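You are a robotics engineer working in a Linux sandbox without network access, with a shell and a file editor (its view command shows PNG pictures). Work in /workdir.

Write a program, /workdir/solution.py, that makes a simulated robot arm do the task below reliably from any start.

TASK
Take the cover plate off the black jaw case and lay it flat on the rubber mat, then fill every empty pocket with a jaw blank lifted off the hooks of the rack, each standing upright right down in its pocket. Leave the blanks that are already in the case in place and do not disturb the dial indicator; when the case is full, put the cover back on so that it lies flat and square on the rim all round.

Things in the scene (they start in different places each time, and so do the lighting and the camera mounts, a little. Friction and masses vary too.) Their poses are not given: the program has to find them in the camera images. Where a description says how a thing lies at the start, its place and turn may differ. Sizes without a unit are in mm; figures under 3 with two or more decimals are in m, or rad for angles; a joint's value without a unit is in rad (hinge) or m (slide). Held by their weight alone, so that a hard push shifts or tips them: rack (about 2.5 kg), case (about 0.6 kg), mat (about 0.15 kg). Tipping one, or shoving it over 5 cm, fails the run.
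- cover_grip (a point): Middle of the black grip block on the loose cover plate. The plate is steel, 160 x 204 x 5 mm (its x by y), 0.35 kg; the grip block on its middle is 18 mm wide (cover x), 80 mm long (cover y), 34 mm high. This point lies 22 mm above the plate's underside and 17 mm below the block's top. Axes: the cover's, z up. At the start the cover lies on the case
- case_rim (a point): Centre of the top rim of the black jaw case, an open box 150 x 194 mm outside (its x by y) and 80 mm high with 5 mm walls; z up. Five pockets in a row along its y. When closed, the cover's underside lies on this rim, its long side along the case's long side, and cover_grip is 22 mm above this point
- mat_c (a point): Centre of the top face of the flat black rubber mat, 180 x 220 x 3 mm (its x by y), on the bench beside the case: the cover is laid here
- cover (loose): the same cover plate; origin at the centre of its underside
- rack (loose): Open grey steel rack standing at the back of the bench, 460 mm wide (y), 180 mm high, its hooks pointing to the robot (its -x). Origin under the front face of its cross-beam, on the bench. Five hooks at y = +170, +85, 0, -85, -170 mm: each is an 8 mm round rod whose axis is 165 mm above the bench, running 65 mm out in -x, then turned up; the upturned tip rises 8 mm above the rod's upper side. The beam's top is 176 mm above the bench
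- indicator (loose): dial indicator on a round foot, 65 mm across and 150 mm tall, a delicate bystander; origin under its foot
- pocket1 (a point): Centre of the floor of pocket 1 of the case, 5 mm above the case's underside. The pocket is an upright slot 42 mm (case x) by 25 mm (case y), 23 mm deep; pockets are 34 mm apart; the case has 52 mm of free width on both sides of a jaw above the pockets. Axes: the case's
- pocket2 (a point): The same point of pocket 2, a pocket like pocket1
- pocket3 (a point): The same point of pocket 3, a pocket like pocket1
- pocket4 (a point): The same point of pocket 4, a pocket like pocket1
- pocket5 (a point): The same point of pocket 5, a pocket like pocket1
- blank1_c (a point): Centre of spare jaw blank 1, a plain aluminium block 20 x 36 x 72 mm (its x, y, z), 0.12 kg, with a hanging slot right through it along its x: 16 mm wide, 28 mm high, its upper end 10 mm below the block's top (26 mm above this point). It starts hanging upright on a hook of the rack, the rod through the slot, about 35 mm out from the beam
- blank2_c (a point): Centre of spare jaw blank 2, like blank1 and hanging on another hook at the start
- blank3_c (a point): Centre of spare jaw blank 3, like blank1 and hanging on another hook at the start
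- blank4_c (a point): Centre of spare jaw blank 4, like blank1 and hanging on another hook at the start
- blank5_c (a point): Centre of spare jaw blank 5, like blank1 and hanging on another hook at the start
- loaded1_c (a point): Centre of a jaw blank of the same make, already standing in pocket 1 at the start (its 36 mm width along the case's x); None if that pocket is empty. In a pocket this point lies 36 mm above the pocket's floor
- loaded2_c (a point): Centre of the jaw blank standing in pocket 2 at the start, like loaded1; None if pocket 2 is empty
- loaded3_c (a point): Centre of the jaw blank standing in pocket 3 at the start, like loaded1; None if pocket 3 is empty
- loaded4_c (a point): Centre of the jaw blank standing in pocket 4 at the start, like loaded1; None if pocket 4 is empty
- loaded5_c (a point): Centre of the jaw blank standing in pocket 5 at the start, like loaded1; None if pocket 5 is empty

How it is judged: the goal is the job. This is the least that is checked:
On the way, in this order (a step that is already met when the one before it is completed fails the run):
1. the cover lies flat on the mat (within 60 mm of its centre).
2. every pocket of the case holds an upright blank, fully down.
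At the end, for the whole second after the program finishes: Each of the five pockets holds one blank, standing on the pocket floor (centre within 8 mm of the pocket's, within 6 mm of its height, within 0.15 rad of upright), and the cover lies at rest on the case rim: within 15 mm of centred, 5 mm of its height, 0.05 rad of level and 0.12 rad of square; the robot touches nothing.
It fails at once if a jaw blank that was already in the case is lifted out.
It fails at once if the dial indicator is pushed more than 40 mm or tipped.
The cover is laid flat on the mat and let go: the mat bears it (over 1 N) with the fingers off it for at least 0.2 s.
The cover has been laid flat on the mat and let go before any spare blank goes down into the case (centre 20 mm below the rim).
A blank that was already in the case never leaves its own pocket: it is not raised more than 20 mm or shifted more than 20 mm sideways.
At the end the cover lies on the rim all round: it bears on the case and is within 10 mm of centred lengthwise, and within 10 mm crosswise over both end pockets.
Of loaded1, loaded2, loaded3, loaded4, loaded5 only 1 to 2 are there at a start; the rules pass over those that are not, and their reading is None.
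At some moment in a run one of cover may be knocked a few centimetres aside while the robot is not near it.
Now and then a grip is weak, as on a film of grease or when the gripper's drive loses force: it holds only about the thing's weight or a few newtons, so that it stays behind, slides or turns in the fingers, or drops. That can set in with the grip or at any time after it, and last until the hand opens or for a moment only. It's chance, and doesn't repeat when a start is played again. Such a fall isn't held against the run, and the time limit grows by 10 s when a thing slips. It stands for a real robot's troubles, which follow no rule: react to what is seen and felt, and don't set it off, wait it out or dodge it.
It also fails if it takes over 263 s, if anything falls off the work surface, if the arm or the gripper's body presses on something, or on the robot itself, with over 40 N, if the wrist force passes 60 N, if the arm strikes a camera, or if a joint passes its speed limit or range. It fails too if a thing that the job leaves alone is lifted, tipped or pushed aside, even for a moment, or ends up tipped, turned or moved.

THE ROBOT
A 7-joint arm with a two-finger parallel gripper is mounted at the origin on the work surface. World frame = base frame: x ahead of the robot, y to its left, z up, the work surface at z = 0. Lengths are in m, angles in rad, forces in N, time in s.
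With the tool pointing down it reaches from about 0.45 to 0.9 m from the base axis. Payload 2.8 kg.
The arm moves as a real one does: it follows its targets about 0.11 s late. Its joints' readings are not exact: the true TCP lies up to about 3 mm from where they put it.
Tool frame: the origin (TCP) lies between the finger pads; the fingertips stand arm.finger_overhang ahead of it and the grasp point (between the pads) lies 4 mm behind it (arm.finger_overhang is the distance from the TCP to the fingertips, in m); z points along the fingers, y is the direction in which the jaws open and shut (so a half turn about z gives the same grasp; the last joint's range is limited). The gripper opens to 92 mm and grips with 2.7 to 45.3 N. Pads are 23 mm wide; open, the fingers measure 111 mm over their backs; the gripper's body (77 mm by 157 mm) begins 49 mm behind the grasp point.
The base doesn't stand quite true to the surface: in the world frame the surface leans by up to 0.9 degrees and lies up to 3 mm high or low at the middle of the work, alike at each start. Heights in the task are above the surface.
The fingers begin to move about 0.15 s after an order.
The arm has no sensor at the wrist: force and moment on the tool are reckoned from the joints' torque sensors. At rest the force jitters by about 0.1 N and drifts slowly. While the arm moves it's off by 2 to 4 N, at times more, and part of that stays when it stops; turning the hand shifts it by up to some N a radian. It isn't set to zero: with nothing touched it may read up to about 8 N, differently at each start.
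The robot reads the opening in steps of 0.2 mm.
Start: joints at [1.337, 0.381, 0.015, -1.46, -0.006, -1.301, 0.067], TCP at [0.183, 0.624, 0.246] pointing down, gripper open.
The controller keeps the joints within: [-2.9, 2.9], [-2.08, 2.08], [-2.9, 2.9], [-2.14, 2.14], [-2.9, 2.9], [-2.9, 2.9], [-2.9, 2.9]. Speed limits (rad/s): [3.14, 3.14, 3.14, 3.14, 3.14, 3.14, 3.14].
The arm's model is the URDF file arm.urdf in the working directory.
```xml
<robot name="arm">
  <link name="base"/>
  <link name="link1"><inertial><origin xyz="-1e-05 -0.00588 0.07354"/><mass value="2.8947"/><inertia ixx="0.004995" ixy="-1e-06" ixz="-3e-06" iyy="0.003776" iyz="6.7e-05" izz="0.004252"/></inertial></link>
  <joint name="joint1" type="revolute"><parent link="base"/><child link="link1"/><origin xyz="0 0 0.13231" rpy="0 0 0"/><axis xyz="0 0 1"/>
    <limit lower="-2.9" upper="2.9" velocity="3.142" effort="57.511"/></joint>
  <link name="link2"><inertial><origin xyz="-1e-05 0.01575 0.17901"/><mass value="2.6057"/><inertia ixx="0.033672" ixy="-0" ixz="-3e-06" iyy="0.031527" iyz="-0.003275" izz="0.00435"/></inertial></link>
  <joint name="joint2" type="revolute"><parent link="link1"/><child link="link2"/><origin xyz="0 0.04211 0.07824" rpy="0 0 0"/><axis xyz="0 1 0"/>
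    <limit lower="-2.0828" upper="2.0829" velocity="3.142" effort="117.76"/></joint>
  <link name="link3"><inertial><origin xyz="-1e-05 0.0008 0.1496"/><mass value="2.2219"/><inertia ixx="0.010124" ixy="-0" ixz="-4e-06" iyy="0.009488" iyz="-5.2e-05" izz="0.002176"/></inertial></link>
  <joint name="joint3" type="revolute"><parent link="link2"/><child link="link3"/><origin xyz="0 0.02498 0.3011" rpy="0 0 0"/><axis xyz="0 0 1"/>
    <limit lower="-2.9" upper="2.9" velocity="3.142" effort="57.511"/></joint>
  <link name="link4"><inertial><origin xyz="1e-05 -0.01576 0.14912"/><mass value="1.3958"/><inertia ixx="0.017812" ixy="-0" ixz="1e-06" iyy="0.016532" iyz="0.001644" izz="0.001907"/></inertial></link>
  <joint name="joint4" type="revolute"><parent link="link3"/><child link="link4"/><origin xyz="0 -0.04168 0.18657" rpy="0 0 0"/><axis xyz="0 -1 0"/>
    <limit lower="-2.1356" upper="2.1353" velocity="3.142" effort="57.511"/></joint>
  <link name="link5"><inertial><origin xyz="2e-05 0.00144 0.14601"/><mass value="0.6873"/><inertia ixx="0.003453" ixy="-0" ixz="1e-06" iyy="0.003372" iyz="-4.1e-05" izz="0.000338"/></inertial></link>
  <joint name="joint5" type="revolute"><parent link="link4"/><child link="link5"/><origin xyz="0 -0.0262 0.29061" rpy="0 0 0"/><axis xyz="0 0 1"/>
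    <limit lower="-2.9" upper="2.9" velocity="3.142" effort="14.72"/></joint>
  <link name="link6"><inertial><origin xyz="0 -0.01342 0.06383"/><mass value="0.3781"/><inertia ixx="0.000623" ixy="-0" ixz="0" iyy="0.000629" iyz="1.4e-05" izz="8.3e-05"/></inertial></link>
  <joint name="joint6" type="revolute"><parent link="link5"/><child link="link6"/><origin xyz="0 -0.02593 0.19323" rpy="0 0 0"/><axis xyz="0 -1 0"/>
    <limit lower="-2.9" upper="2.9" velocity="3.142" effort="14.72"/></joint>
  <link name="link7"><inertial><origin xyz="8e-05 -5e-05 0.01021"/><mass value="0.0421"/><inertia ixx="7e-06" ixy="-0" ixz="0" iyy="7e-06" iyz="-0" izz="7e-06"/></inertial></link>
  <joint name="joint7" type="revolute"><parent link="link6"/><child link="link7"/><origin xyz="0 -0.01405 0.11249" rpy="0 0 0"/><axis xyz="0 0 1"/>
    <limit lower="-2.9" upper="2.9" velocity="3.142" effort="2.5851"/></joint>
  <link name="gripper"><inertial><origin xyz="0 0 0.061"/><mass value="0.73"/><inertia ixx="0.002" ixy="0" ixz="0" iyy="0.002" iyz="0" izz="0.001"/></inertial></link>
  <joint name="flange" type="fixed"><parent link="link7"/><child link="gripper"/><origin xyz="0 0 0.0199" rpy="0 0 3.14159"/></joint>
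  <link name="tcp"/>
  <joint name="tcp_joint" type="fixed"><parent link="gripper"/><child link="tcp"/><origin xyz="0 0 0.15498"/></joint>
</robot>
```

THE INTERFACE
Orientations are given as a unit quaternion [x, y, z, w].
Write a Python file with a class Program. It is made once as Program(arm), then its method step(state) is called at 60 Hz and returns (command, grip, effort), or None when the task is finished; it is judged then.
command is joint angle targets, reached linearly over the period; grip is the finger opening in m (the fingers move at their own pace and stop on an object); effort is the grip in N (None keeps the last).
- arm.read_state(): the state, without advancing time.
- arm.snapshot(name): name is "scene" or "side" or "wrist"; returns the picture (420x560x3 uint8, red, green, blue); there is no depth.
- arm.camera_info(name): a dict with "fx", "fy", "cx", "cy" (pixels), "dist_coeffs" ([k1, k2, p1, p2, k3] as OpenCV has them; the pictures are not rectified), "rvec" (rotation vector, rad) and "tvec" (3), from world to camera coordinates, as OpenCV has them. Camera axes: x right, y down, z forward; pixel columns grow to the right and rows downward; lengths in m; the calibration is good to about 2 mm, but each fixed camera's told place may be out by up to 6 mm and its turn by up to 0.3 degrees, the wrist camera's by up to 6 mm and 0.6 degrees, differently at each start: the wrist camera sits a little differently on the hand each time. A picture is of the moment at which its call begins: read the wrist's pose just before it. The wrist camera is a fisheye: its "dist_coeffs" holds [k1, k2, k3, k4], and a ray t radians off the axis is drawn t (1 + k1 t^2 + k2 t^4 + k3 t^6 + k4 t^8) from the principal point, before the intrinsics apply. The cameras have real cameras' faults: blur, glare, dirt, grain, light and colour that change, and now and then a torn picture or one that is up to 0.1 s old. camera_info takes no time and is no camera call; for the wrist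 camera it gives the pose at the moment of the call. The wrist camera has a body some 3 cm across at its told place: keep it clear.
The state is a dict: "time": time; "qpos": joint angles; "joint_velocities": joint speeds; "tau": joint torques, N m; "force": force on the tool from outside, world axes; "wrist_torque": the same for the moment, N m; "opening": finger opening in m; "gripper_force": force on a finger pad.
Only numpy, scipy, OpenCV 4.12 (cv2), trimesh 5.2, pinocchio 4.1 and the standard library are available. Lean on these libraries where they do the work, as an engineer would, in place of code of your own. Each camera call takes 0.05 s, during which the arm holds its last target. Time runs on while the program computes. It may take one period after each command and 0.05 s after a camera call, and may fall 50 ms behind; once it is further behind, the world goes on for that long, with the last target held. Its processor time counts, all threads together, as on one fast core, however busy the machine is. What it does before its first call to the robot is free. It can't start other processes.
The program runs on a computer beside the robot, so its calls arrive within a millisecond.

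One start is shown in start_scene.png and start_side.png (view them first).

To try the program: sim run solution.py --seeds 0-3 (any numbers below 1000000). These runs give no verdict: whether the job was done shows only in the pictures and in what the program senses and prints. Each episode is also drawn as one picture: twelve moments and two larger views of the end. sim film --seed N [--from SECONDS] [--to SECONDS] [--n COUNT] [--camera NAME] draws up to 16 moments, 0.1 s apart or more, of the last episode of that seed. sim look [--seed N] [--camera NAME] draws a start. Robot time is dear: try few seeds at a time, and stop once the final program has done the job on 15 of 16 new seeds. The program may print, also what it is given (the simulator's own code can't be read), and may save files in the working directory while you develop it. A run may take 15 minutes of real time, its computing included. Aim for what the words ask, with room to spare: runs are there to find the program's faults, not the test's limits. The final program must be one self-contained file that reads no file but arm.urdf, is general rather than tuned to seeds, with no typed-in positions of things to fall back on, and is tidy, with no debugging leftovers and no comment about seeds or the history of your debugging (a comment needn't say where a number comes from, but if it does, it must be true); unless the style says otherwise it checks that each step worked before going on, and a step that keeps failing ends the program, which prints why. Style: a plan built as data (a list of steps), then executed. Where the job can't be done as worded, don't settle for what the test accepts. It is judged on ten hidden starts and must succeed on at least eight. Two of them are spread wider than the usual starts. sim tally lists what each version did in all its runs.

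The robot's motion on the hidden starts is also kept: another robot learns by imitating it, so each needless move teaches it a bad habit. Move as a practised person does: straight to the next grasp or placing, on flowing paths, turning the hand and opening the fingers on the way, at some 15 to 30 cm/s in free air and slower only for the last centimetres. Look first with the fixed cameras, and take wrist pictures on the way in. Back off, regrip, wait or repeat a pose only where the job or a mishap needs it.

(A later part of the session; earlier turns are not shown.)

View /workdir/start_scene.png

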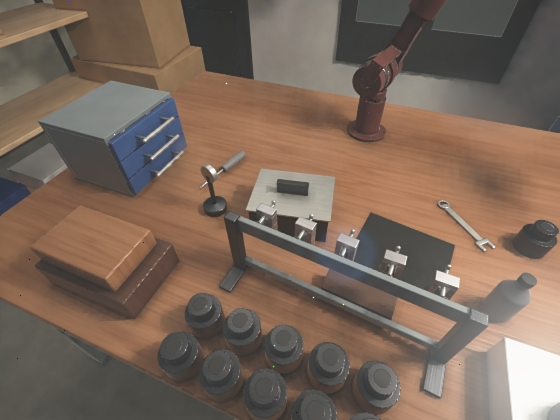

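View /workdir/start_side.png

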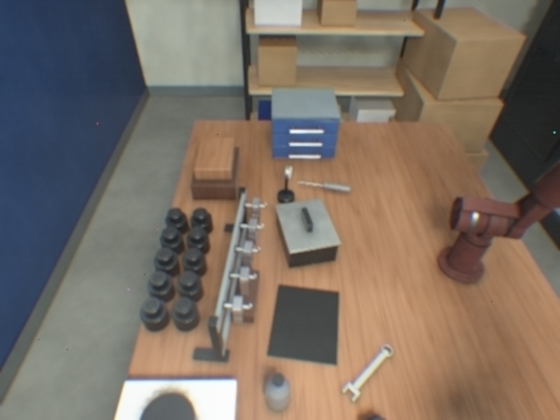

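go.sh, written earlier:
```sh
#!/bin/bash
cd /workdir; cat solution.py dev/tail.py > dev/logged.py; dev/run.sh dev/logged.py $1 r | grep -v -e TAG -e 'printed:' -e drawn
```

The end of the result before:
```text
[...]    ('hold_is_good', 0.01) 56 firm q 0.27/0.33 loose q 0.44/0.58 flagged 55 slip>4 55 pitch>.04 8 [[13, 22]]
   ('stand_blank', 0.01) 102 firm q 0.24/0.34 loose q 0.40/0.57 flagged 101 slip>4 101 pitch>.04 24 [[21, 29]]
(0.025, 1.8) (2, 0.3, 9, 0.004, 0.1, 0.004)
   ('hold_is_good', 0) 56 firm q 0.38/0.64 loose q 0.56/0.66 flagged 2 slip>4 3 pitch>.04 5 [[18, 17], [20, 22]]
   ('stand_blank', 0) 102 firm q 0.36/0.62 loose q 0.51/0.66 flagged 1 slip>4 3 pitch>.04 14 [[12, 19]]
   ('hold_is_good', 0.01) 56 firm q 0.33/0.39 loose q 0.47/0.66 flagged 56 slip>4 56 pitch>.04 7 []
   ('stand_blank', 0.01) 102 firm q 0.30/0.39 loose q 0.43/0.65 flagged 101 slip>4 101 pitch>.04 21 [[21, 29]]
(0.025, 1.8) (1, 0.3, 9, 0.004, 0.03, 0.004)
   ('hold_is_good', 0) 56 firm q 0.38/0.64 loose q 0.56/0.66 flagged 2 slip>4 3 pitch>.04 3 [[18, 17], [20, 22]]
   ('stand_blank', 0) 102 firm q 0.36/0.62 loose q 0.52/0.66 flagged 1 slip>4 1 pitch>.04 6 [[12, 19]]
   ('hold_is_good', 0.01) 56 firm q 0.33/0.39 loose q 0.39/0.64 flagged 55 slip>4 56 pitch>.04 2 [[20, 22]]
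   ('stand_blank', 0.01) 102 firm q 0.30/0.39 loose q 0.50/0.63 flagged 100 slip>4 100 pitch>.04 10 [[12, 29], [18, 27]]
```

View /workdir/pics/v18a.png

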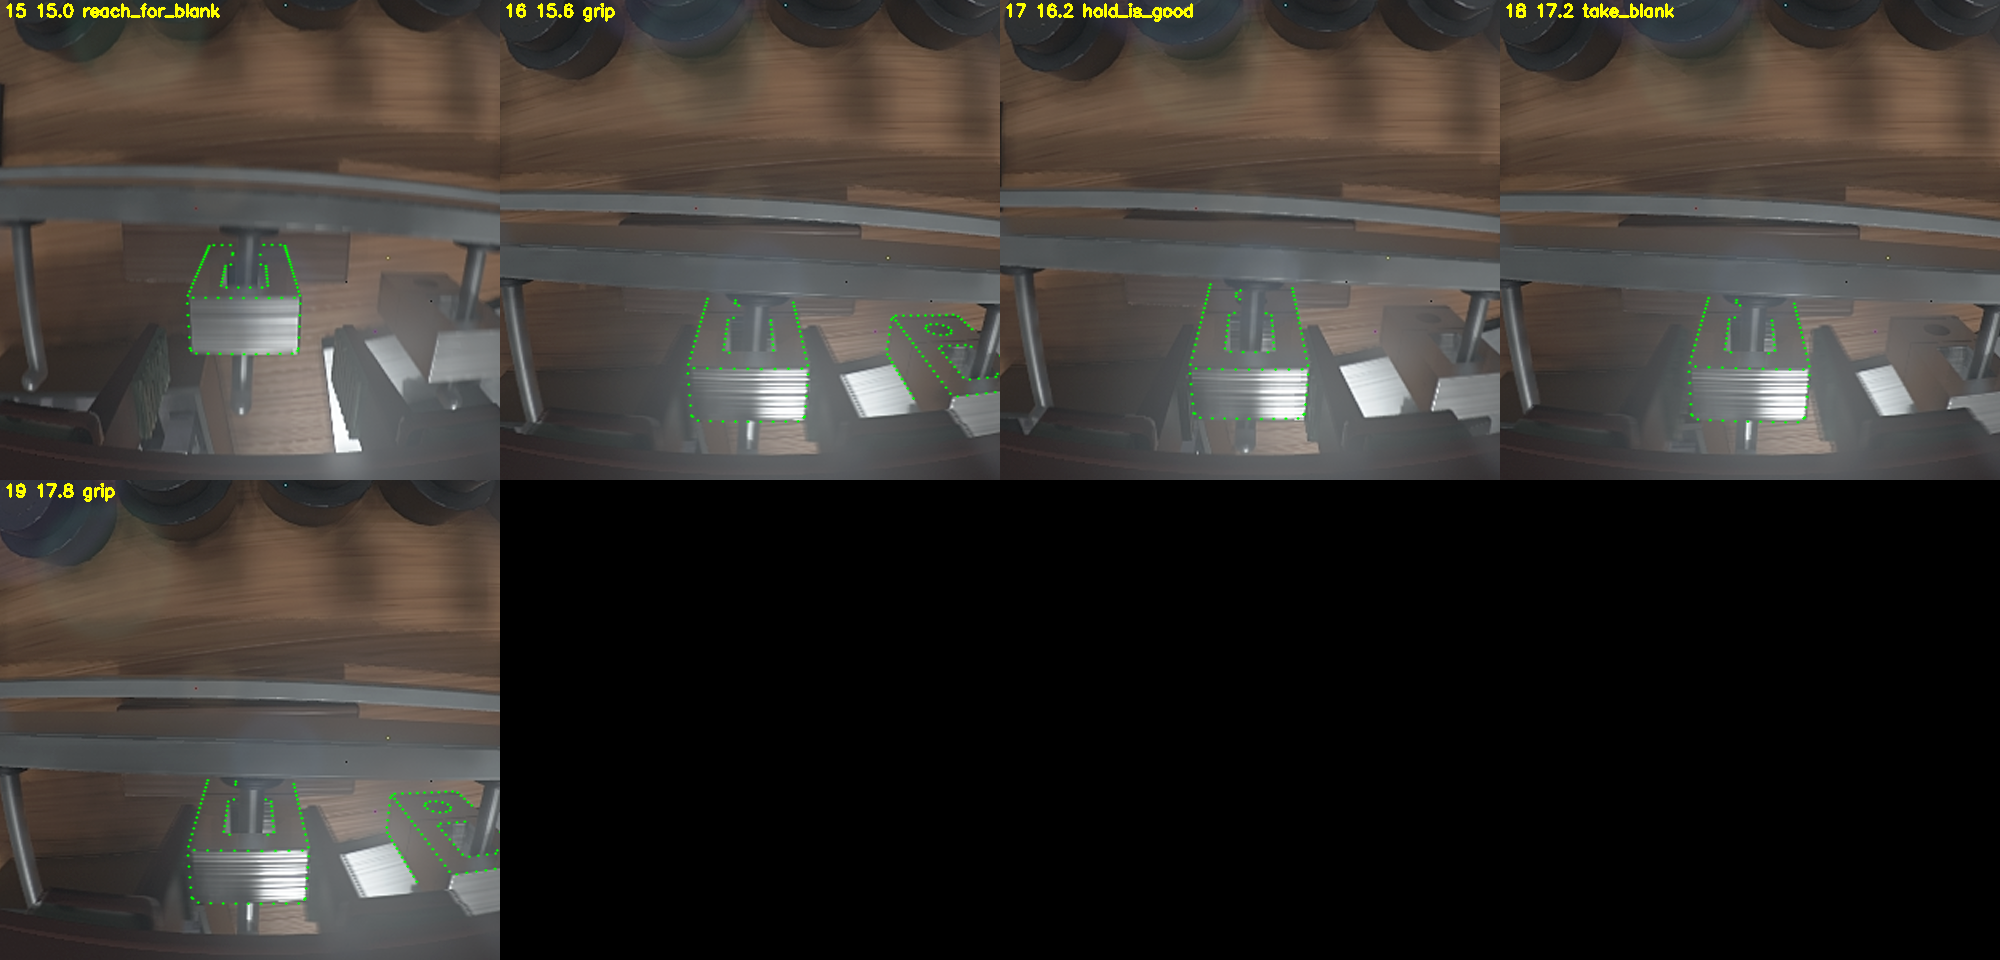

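```bash
cd /workdir && wc -l solution.py && sed -n 1,420p solution.py
```

```bash
cd /workdir && sed -n 420,800p solution.py
```

```bash
cd /workdir && sed -n 800,1300p solution.py; cat dev/go.sh; cat dev/tail.py; sim tally
```

```text
1164 solution.py
"""Open the jaw case, fill its empty pockets from the rack, and close it again.

Seeing:  a template search in plan views finds the things; their edges are then fitted in every
         picture, and one Kalman filter holds all poses together with the cameras' own errors.
Moving:  a set point runs along straight legs and is smoothed, so that the legs flow together.
Plan:    a list of steps. Each checks its own result and is tried again after a mishap.
"""
import itertools
from collections import deque, namedtuple

import cv2
import numpy as np
import pinocchio as pin

cv2.setNumThreads(1)

DT = 1 / 60
MM = 1e-3
QUARTER = np.pi / 2


def pose(x=0.0, y=0.0, z=0.0, roll=0.0, pitch=0.0, yaw=0.0):
    return pin.SE3(pin.rpy.rpyToMatrix(roll, pitch, yaw), np.array([x, y, z], float))


def apply(transform, points):
    return points @ transform.rotation.T + transform.translation


def raised(transform, height):
    return pose(z=height) * transform


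def distance(a, b):
    return np.linalg.norm(a.translation - b.translation)


def spread(x, y, z, roll, pitch, yaw):
    """Covariance of a pose from its standard deviations in mm and rad."""
    return np.diag(np.array([x * MM, y * MM, z * MM, roll, pitch, yaw]) ** 2)


# ---------------------------------------------------------------------------------------------
# The things: sizes, edges and looks
# ---------------------------------------------------------------------------------------------

RIM_Z, FLOOR_Z, POCKET_DEPTH, MAT_Z = 0.080, 0.005, 0.023, 0.003
POCKET_Y = np.arange(-2, 3) * 0.034
HOOK_Y = np.arange(-2, 3) * 0.085
HOOK_END_X = -0.069
HANGING_X, HANGING_Z = -0.035, 0.143
BLANK_WIDTH, BLANK_HALF_HEIGHT, HANDLE_WIDTH = 0.036, 0.036, 0.018
BODY_HALF_SIZE = np.array([0.0385, 0.0785])
COVER_HALF_SIZE = np.array([0.080, 0.102])

DOWN = pose(roll=np.pi)
BLANK_GRASP = pose(z=0.010) * DOWN
COVER_GRASP = pose(z=0.019, yaw=QUARTER) * DOWN


def box_edges(box):
    """The twelve edges of a box, given as its lowest and highest corner."""
    corners = itertools.product(*zip(*box))
    return [(a, b) for a, b in itertools.combinations(corners, 2)
            if sum(p != q for p, q in zip(a, b)) == 1]


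def flat_edges(box):
    """The edges of a box's top face."""
    return [(a, b) for a, b in box_edges(box) if a[2] == b[2] == box[1][2]]


def block(half_x, half_y, bottom, top, x=0.0, y=0.0):
    return (x - half_x, y - half_y, bottom), (x + half_x, y + half_y, top)


class Shape:
    """Sample points along a thing's edges, and the boxes that hide what is behind it (from mm)."""

    def __init__(self, edges, solids, spacing):
        points, tangents = [np.zeros((0, 3))], [np.zeros((0, 3))]
        for a, b in np.array(edges, float):
            length = np.linalg.norm(b - a)
            count = max(1, round(length / spacing))
            points.append(a + np.outer(np.arange(count) + 0.5, b - a) / count)
            tangents.append(np.tile((b - a) / count, (count, 1)))
        self.points = np.vstack(points) * MM
        self.tangents = np.vstack(tangents) * MM
        self.solids = (np.reshape(solids, (-1, 2, 3)) + np.array([[0.4], [-0.4]])) * MM

    def hides(self, eye, points):
        """Which points lie behind this shape as seen from the eye, all in the shape's axes."""
        slabs = (self.solids - eye)[:, :, :, None] / (points - eye + 1e-12).T
        enter = np.minimum(slabs[:, 0], slabs[:, 1]).max(1)
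        leave = np.maximum(slabs[:, 0], slabs[:, 1]).min(1)
        return ((enter < leave) & (enter < 1) & (leave > 0)).any(0)


def cover_shape():
    plate, handle = block(80, 102, 0, 5), block(9, 40, 5, 39)
    return Shape(flat_edges(plate) + box_edges(handle), [plate, handle], 8)


def case_shape():
    walls = [block(2.5, 97, 0, 80, x=s * 72.5) for s in (-1, 1)]
    walls += [block(75, 2.5, 0, 80, y=s * 94.5) for s in (-1, 1)]
    edges = box_edges(block(75, 97, 0, 80))
    for y in POCKET_Y / MM:
        edges += flat_edges(block(21, 12.5, 5, 28, y=y))
    return Shape(edges, walls + [block(75, 97, 0, 28)], 8)


def rack_shape():
    beam = block(5.5, 208, 146, 176, x=5.5)
    hooks = [block(34, 4.5, 161, 169, x=-34, y=y) for y in HOOK_Y / MM]
    hooks += [block(4, 4.5, 161, 177, x=-65, y=y) for y in HOOK_Y / MM]
    posts = [block(10, 12, 6, 180, x=10.5, y=s * 220) for s in (-1, 1)]
    edges = [edge for edge in flat_edges(beam) if edge[0][1] != edge[1][1]]
    for post in posts:
        edges += flat_edges(post)
    return Shape(edges, [beam] + posts + hooks, 10)


def blank_shape():
    parts = [block(10, 18, -36, -2), block(10, 18, 26, 36)]
    parts += [block(10, 5, -36, 36, y=s * 13) for s in (-1, 1)]
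    slot = [(a, b) for a, b in box_edges(block(10, 8, -2, 26)) if a[0] == b[0]]
    spots = []
    for x in (-10, 10):
        ring = [(x, 6.5 * np.cos(a), 6.5 * np.sin(a) - 19) for a in np.linspace(0, 2 * np.pi, 13)]
        spots += list(zip(ring, ring[1:]))
    return Shape(box_edges(block(10, 18, -36, 36)) + slot + spots, parts, 4)


def hand_shape(opening):
    """The fingers' outline as the wrist camera sees it, and the solid parts of the gripper."""
    half = opening / MM / 2
    edges, solids = [], [block(21, 80, -110, -72)]
    for s in (-1, 1):
        pad = [(9.4, s * half, 4.8), (-10.4, s * half, 4.6), (-12.0, s * half, -31)]
        back = [(11.5, s * (half + 2.3), 4.1), (11.5, s * (half + 5.8), 4.1),
                (11.5, s * (half + 9.5), -48)]
        edges += list(zip(pad, pad[1:])) + list(zip(back, back[1:]))
        solids += [block(13, 5, -53, 8, y=s * (half + 5.5)), block(13, 20, -72, -49, y=s * (half + 22))]
    return Shape(edges, solids, 3)


COVER, CASE, RACK, BLANK = cover_shape(), case_shape(), rack_shape(), blank_shape()
BLANK_TOP = Shape(flat_edges(block(10, 18, -36, 36)), [], 4)
MAT = Shape(flat_edges(block(90, 110, 0, 3)), [], 12)

# A look is a list of level patches, each expected to be rich (weight > 0) or poor in a feature.
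Patch = namedtuple("Patch", "feature z x y half_x half_y weight")


def outline(z, half_x, half_y, weight):
    return ([Patch("x_edge", z, s * half_x, 0, 0, half_y, weight) for s in (-1, 1)]
            + [Patch("y_edge", z, 0, s * half_y, half_x, 0, weight) for s in (-1, 1)])


def rack_look(z=0.178):
    patches = [Patch("x_edge", z, 0, 0, 0, 0.21, 0.7), Patch("x_edge", z, 0.012, 0, 0, 0.21, 0.3),
               Patch("grey", z, 0.006, 0, 0.004, 0.22, 0.7)]
    for y in HOOK_Y:
        patches += [Patch("y_edge", z, HANGING_X, y + s * 0.018, 0.008, 0, 0.15) for s in (-1, 1)]
        patches += [Patch("light", z, HANGING_X, y, 0.006, 0.014, 0.2),
                    Patch("grey", z, HANGING_X, y, 0.006, 0.014, 0.1)]
    for s in (-1, 1):
        patches += [Patch("light", z, 0.008, s * 0.22, 0.004, 0.008, -0.2),
                    Patch("y_edge", z, 0.008, s * 0.232, 0.006, 0, 0.2)]
    return patches


RACK_LOOK = rack_look()
COVER_LOOK = outline(0.005, 0.080, 0.102, 0.5) + outline(0.039, 0.009, 0.040, 0.1) + [
    Patch("grey", 0.005, 0, 0, 0.075, 0.097, 1.0), Patch("light", 0.005, 0, 0, 0.075, 0.097, 0.7),
    Patch("light", 0.039, 0, 0, 0.004, 0.034, -0.7)]
MAT_LOOK = outline(MAT_Z, 0.090, 0.110, 0.5) + [
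    Patch("grey", MAT_Z, 0, 0, 0.085, 0.105, 1.0), Patch("light", MAT_Z, 0, 0, 0.085, 0.105, -1.0)]


# ---------------------------------------------------------------------------------------------
# Seeing
# ---------------------------------------------------------------------------------------------

class Frame:
    """An estimated pose relative to a parent frame, with the shape that it carries, if any."""

    def __init__(self, index, shape):
        self.slot = slice(6 * index, 6 * index + 6)
        self.shape = shape
        self.parent = None
        self.local = pin.SE3.Identity()
        self.present = False

    @property
    def world(self):
        return self.parent.world * self.local if self.parent else self.local

    def lineage(self):
        return [self] + (self.parent.lineage() if self.parent else [])


def told_pose(info):
    rotation = cv2.Rodrigues(np.asarray(info["rvec"], float))[0]
    return pin.SE3(rotation, np.asarray(info["tvec"], float)).inverse()


class View:
    """One picture, with the lens and the frame of the camera that took it."""

    def __init__(self, name, picture, info, camera):
        self.image = cv2.GaussianBlur(picture.astype(np.float32), (0, 0), 0.8)
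        self.matrix = np.array([[info["fx"], 0, info["cx"]], [0, info["fy"], info["cy"]], [0, 0, 1]])
        self.lens = np.asarray(info["dist_coeffs"], float)
        self.name, self.camera, self.fisheye = name, camera, name == "wrist"

    def project(self, points):
        """Pixels of points in camera axes, their derivatives by the points, and which are in view."""
        project, first = (cv2.fisheye.projectPoints, 11) if self.fisheye else (cv2.projectPoints, 3)
        pixels, jacobian = project(np.ascontiguousarray(points[:, None]), np.zeros(3), np.zeros(3),
                                   self.matrix, self.lens)
        pixels = pixels.reshape(-1, 2)
        inside = ((pixels > 4) & (pixels < np.array(self.image.shape[1::-1]) - 5)).all(1)
        return pixels, jacobian[:, first:first + 3].reshape(-1, 2, 3), inside & (points[:, 2] > 0.02)

    def sample(self, pixels):
        return cv2.remap(self.image, pixels.astype(np.float32), None, cv2.INTER_LINEAR,
                         borderMode=cv2.BORDER_REPLICATE)

    def edges_across(self, pixels, normals, reach):
        """Edge strength (0 to 1) and exact offset at each whole offset along the normals."""
        steps = np.arange(-reach - 2, reach + 3)
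        lines = pixels[:, None] + steps[:, None] * normals[:, None]
        along = (normals[:, ::-1] * [1, -1])[:, None]
        colour = sum(self.sample(lines + k * along) for k in (-1.7, 0, 1.7)) / 3
        slope = np.linalg.norm(colour[:, 2:] - colour[:, :-2], axis=2)
        before, here, after = slope[:, :-2], slope[:, 1:-1], slope[:, 2:]
        peak = (here > before) & (here >= after)
        offset = steps[2:-2] + peak * (after - before) / (4 * here - 2 * before - 2 * after + 1e-6)
        contrast = here / (cv2.blur(colour.sum(2), (7, 1))[:, 2:-2] + 45)
        usual = max(0.07, 2.5 * np.median(contrast))
        return peak * contrast ** 2 / (contrast ** 2 + usual ** 2), offset


Fit = namedtuple("Fit", "twist information quality")


class EdgeMatch:
    """Fits edge points to a view. Poses are counted from the expected one, in deviations of the prior."""

    DRAWS = np.vstack([np.zeros(6), np.random.default_rng(0).standard_normal((400, 6))])
    PRIOR_COST = 0.3

    def __init__(self, view, expected, points, tangents, prior):
        self.view, self.expected, self.points, self.tangents = view, expected, points, tangents
        self.root = np.linalg.cholesky(prior + 1e-12 * np.eye(6))

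    def geometry(self, deviation):
        """Each edge point's pixel, normal, motion along the normal by a twist, and weight."""
        relative = self.expected * pin.exp6(self.root @ deviation)
        pixels, derivative, inside = self.view.project(apply(relative, self.points))
        derivative = derivative @ relative.rotation
        along = np.einsum("nij,nj->ni", derivative, self.tangents)
        length = np.linalg.norm(along, axis=1) + 1e-9
        normals = along[:, ::-1] * [1, -1] / length[:, None]
        across = np.einsum("ni,nij->nj", normals, derivative)
        motion = np.hstack([across, np.cross(self.points, across)])
        return pixels, normals, motion, inside * np.minimum(length / 6, 1)

    def best_fit(self):
        """Start from the expected pose, and from a ring around it if the prior is wide."""
        _, _, motion, weight = self.geometry(np.zeros(6))
        if weight.sum() < 5:
            return None
        shifts = (motion @ self.root)[weight > 0]
        sigma = np.percentile(np.linalg.norm(shifts, axis=1), 80)
        starts, scale = [np.zeros(6)], 1.3
        if sigma > 6:
            widest = np.linalg.svd(shifts, full_matrices=False)[2][:2]
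            angles = np.arange(6) * np.pi / 3
            starts, scale = starts + list(1.5 * np.column_stack([np.cos(angles), np.sin(angles)]) @ widest), 0.9
        results = [self.polish(self.explore(start, scale, sigma)) for start in starts]
        return max(results, key=lambda result: result[0])[1]

    def explore(self, start, scale, sigma):
        """Try many poses, in ever narrower rounds about the best so far."""
        pixels, normals, motion, weight = self.geometry(start)
        reach = int(np.clip(2.7 * scale * sigma, 4, 40))
        strength, _ = self.view.edges_across(pixels, normals, reach)
        strength = np.pad(strength * weight[:, None], ((0, 0), (1, 1))).astype(np.float32)
        rows, shifts, best = np.arange(len(pixels)) * strength.shape[1], (motion @ self.root).T, start
        for width in scale * 0.45 ** np.arange(4):
            taps = np.exp(-0.5 * (np.arange(-12, 13) / max(0.8, 0.25 * width * sigma)) ** 2)
            smooth = cv2.filter2D(strength, -1, taps[None], borderType=cv2.BORDER_CONSTANT).ravel()
            tries = best + width * self.DRAWS
            columns = np.clip((tries - start) @ shifts + reach + 1.5, 0, 2 * reach + 2).astype(int)
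            best = tries[np.argmax(smooth[rows + columns].sum(1) - self.PRIOR_COST * (tries ** 2).sum(1))]
            if width * sigma < 1:
                break
        return best

    def polish(self, deviation):
        """Weighted least squares on the nearest strong edges. Gives a score and the fit."""
        for tolerances in ((2.0, 1.5), (1.2, 0.9, 0.9)):
            pixels, normals, motion, weight = self.geometry(deviation)
            strength, offset = self.view.edges_across(pixels, normals, 5)
            shifts, change, rows = motion @ self.root, np.zeros(6), np.arange(len(pixels))
            for tolerance in tolerances:
                match = strength * np.exp(-0.5 * ((offset - (shifts @ change)[:, None]) / tolerance) ** 2)
                pick = match.argmax(1)
                trust = match[rows, pick] * weight
                change = np.linalg.solve(shifts.T @ (shifts * trust[:, None]) + np.eye(6),
                                         shifts.T @ (trust * offset[rows, pick]) - deviation)
            deviation = deviation + change
        fit = Fit(self.root @ deviation, motion.T @ (motion * trust[:, None]), trust.sum() / max(weight.sum(), 5))
        return trust.sum() - self.PRIOR_COST * deviation @ deviation, fit


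class Scene:
    """The poses of the things, the hand and the cameras, and their joint covariance."""

    CELL = 0.004
    MODEL_ERROR = spread(0.3, 0.3, 0.6, 0.006, 0.006, 0.003)

    def __init__(self):
        self.frames = []
        self.covariance = np.zeros((0, 0))

    def add(self, shape=None):
        self.frames.append(Frame(len(self.frames), shape))
        self.covariance = np.pad(self.covariance, (0, 6))
        return self.frames[-1]

    def place(self, frame, parent, local, covariance):
        """Start a frame's estimate afresh."""
        frame.parent, frame.local, frame.present = parent, local, True
        self.covariance[frame.slot] = 0
        self.covariance[:, frame.slot] = 0
        self.covariance[frame.slot, frame.slot] = covariance

    def loosen(self, frame, covariance):
        self.covariance[frame.slot, frame.slot] += covariance

    def hidden(self, view, points, ignore=None):
        """Which of the world points some thing hides from the camera."""
        eye = view.camera.world.translation
        result = np.zeros(len(points), bool)
        for frame in self.frames:
            if frame.present and frame.shape and frame is not ignore:
                inward = frame.world.inverse()
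                result |= frame.shape.hides(apply(inward, eye), apply(inward, points))
        return result

    # -- finding a thing by its look ------------------------------------------------------------

    def plan_view(self, views, plane, size, screen):
        """Edge direction, greyness and lightness on a plane, averaged over the views."""
        stride = 5
        ticks = ((np.arange(size // stride) + 0.5) * stride - 0.5 - size / 2) * self.CELL
        x, y = np.meshgrid(ticks, ticks)
        grid = apply(plane, np.column_stack([x.ravel(), y.ravel(), np.zeros(x.size)]))
        total = np.zeros((size, size, 4), np.float32)
        for view in views:
            eye = view.camera.world
            pixels, _, seen = view.project(apply(eye.inverse(), grid))
            inward = screen.world.inverse()
            seen &= ~screen.shape.hides(apply(inward, eye.translation), apply(inward, grid))
            if not seen.any():
                continue
            pixels = cv2.resize(pixels.reshape(*x.shape, 2), (size, size))
            seen = cv2.resize(seen.reshape(x.shape).astype(np.float32), (size, size))
            log = np.log(view.sample(pixels) + 12)
            light, red = cv2.transform(log, np.ones((1, 3)) / 3), log[..., 0] - log[..., 2]
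            gx = [cv2.Sobel(channel, -1, 1, 0, scale=1 / 8) for channel in (light, 1.5 * red)]
            gy = [cv2.Sobel(channel, -1, 0, 1, scale=1 / 8) for channel in (light, 1.5 * red)]
            xx, yy, xy = (a[0] * b[0] + a[1] * b[1] for a, b in ((gx, gx), (gy, gy), (gx, gy)))
            energy = xx + yy + 0.06 ** 2
            whole = np.log(view.image[:300:8, 140:420:8] + 12)
            wood = max(0.1, float(np.percentile(whole[..., 0] - whole[..., 2], 70)))
            features = [(xx - yy) / energy, 2 * xy / energy, np.clip(1.6 - 2 * red / wood, 0, 1),
                        np.clip(light - np.median(whole.mean(2)), -1, 1)]
            total += cv2.merge([feature * seen for feature in features])
        return cv2.GaussianBlur(total / len(views), (0, 0), 0.8)

    def search(self, views, look, plane, reach, turn, screen):
        """The best score and pose of a look on a plane, within a reach and turn of its origin."""
        radius = max(np.hypot(abs(p.x) + p.half_x, abs(p.y) + p.half_y) for p in look)
        margin = int(radius / self.CELL) + 3
        size = 10 * int(np.ceil((margin + reach / self.CELL) / 5))
        plans = {z: self.plan_view(views, plane * pose(z=z), size, screen) for z in {p.z for p in look}}
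        best = (-np.inf, plane)
        for yaw in np.linspace(-turn, turn, 2 * round(turn / 0.05) + 1):
            warp = cv2.getRotationMatrix2D((size / 2, size / 2), np.degrees(yaw), 1)
            features, means = {}, {}
            for z, plan in plans.items():
                cosine, sine, grey, light = cv2.split(cv2.warpAffine(plan, warp, (size, size)))
                edge = cv2.addWeighted(cosine, np.cos(2 * yaw), sine, np.sin(2 * yaw), 0)
                features[z] = {"x_edge": edge, "y_edge": -edge, "grey": grey, "light": light}
            score = 0
            for patch in look:
                window = tuple(2 * round(h / self.CELL) + 1 for h in (patch.half_x, patch.half_y))
                key = patch.feature, patch.z, window
                if key not in means:
                    means[key] = cv2.blur(features[patch.z][patch.feature], window)
                row, column = (margin + round(v / self.CELL) for v in (patch.y, patch.x))
                span = size - 2 * margin
                score = score + patch.weight * means[key][row:row + span, column:column + span]
            _, top, _, cell = cv2.minMaxLoc(score)
            if top > best[0]:
                x, y = (np.array(cell) + margin - size / 2) * self.CELL
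                best = top, plane * pose(yaw=yaw) * pose(x, y)
        return best

    # -- fitting a thing's edges ----------------------------------------------------------------

    def sensitivity(self, frame, camera):
        """How the whole state's errors move a frame, in its own axes, relative to a camera."""
        matrix = np.zeros((6, len(self.covariance)))
        inward = frame.world.inverse()
```

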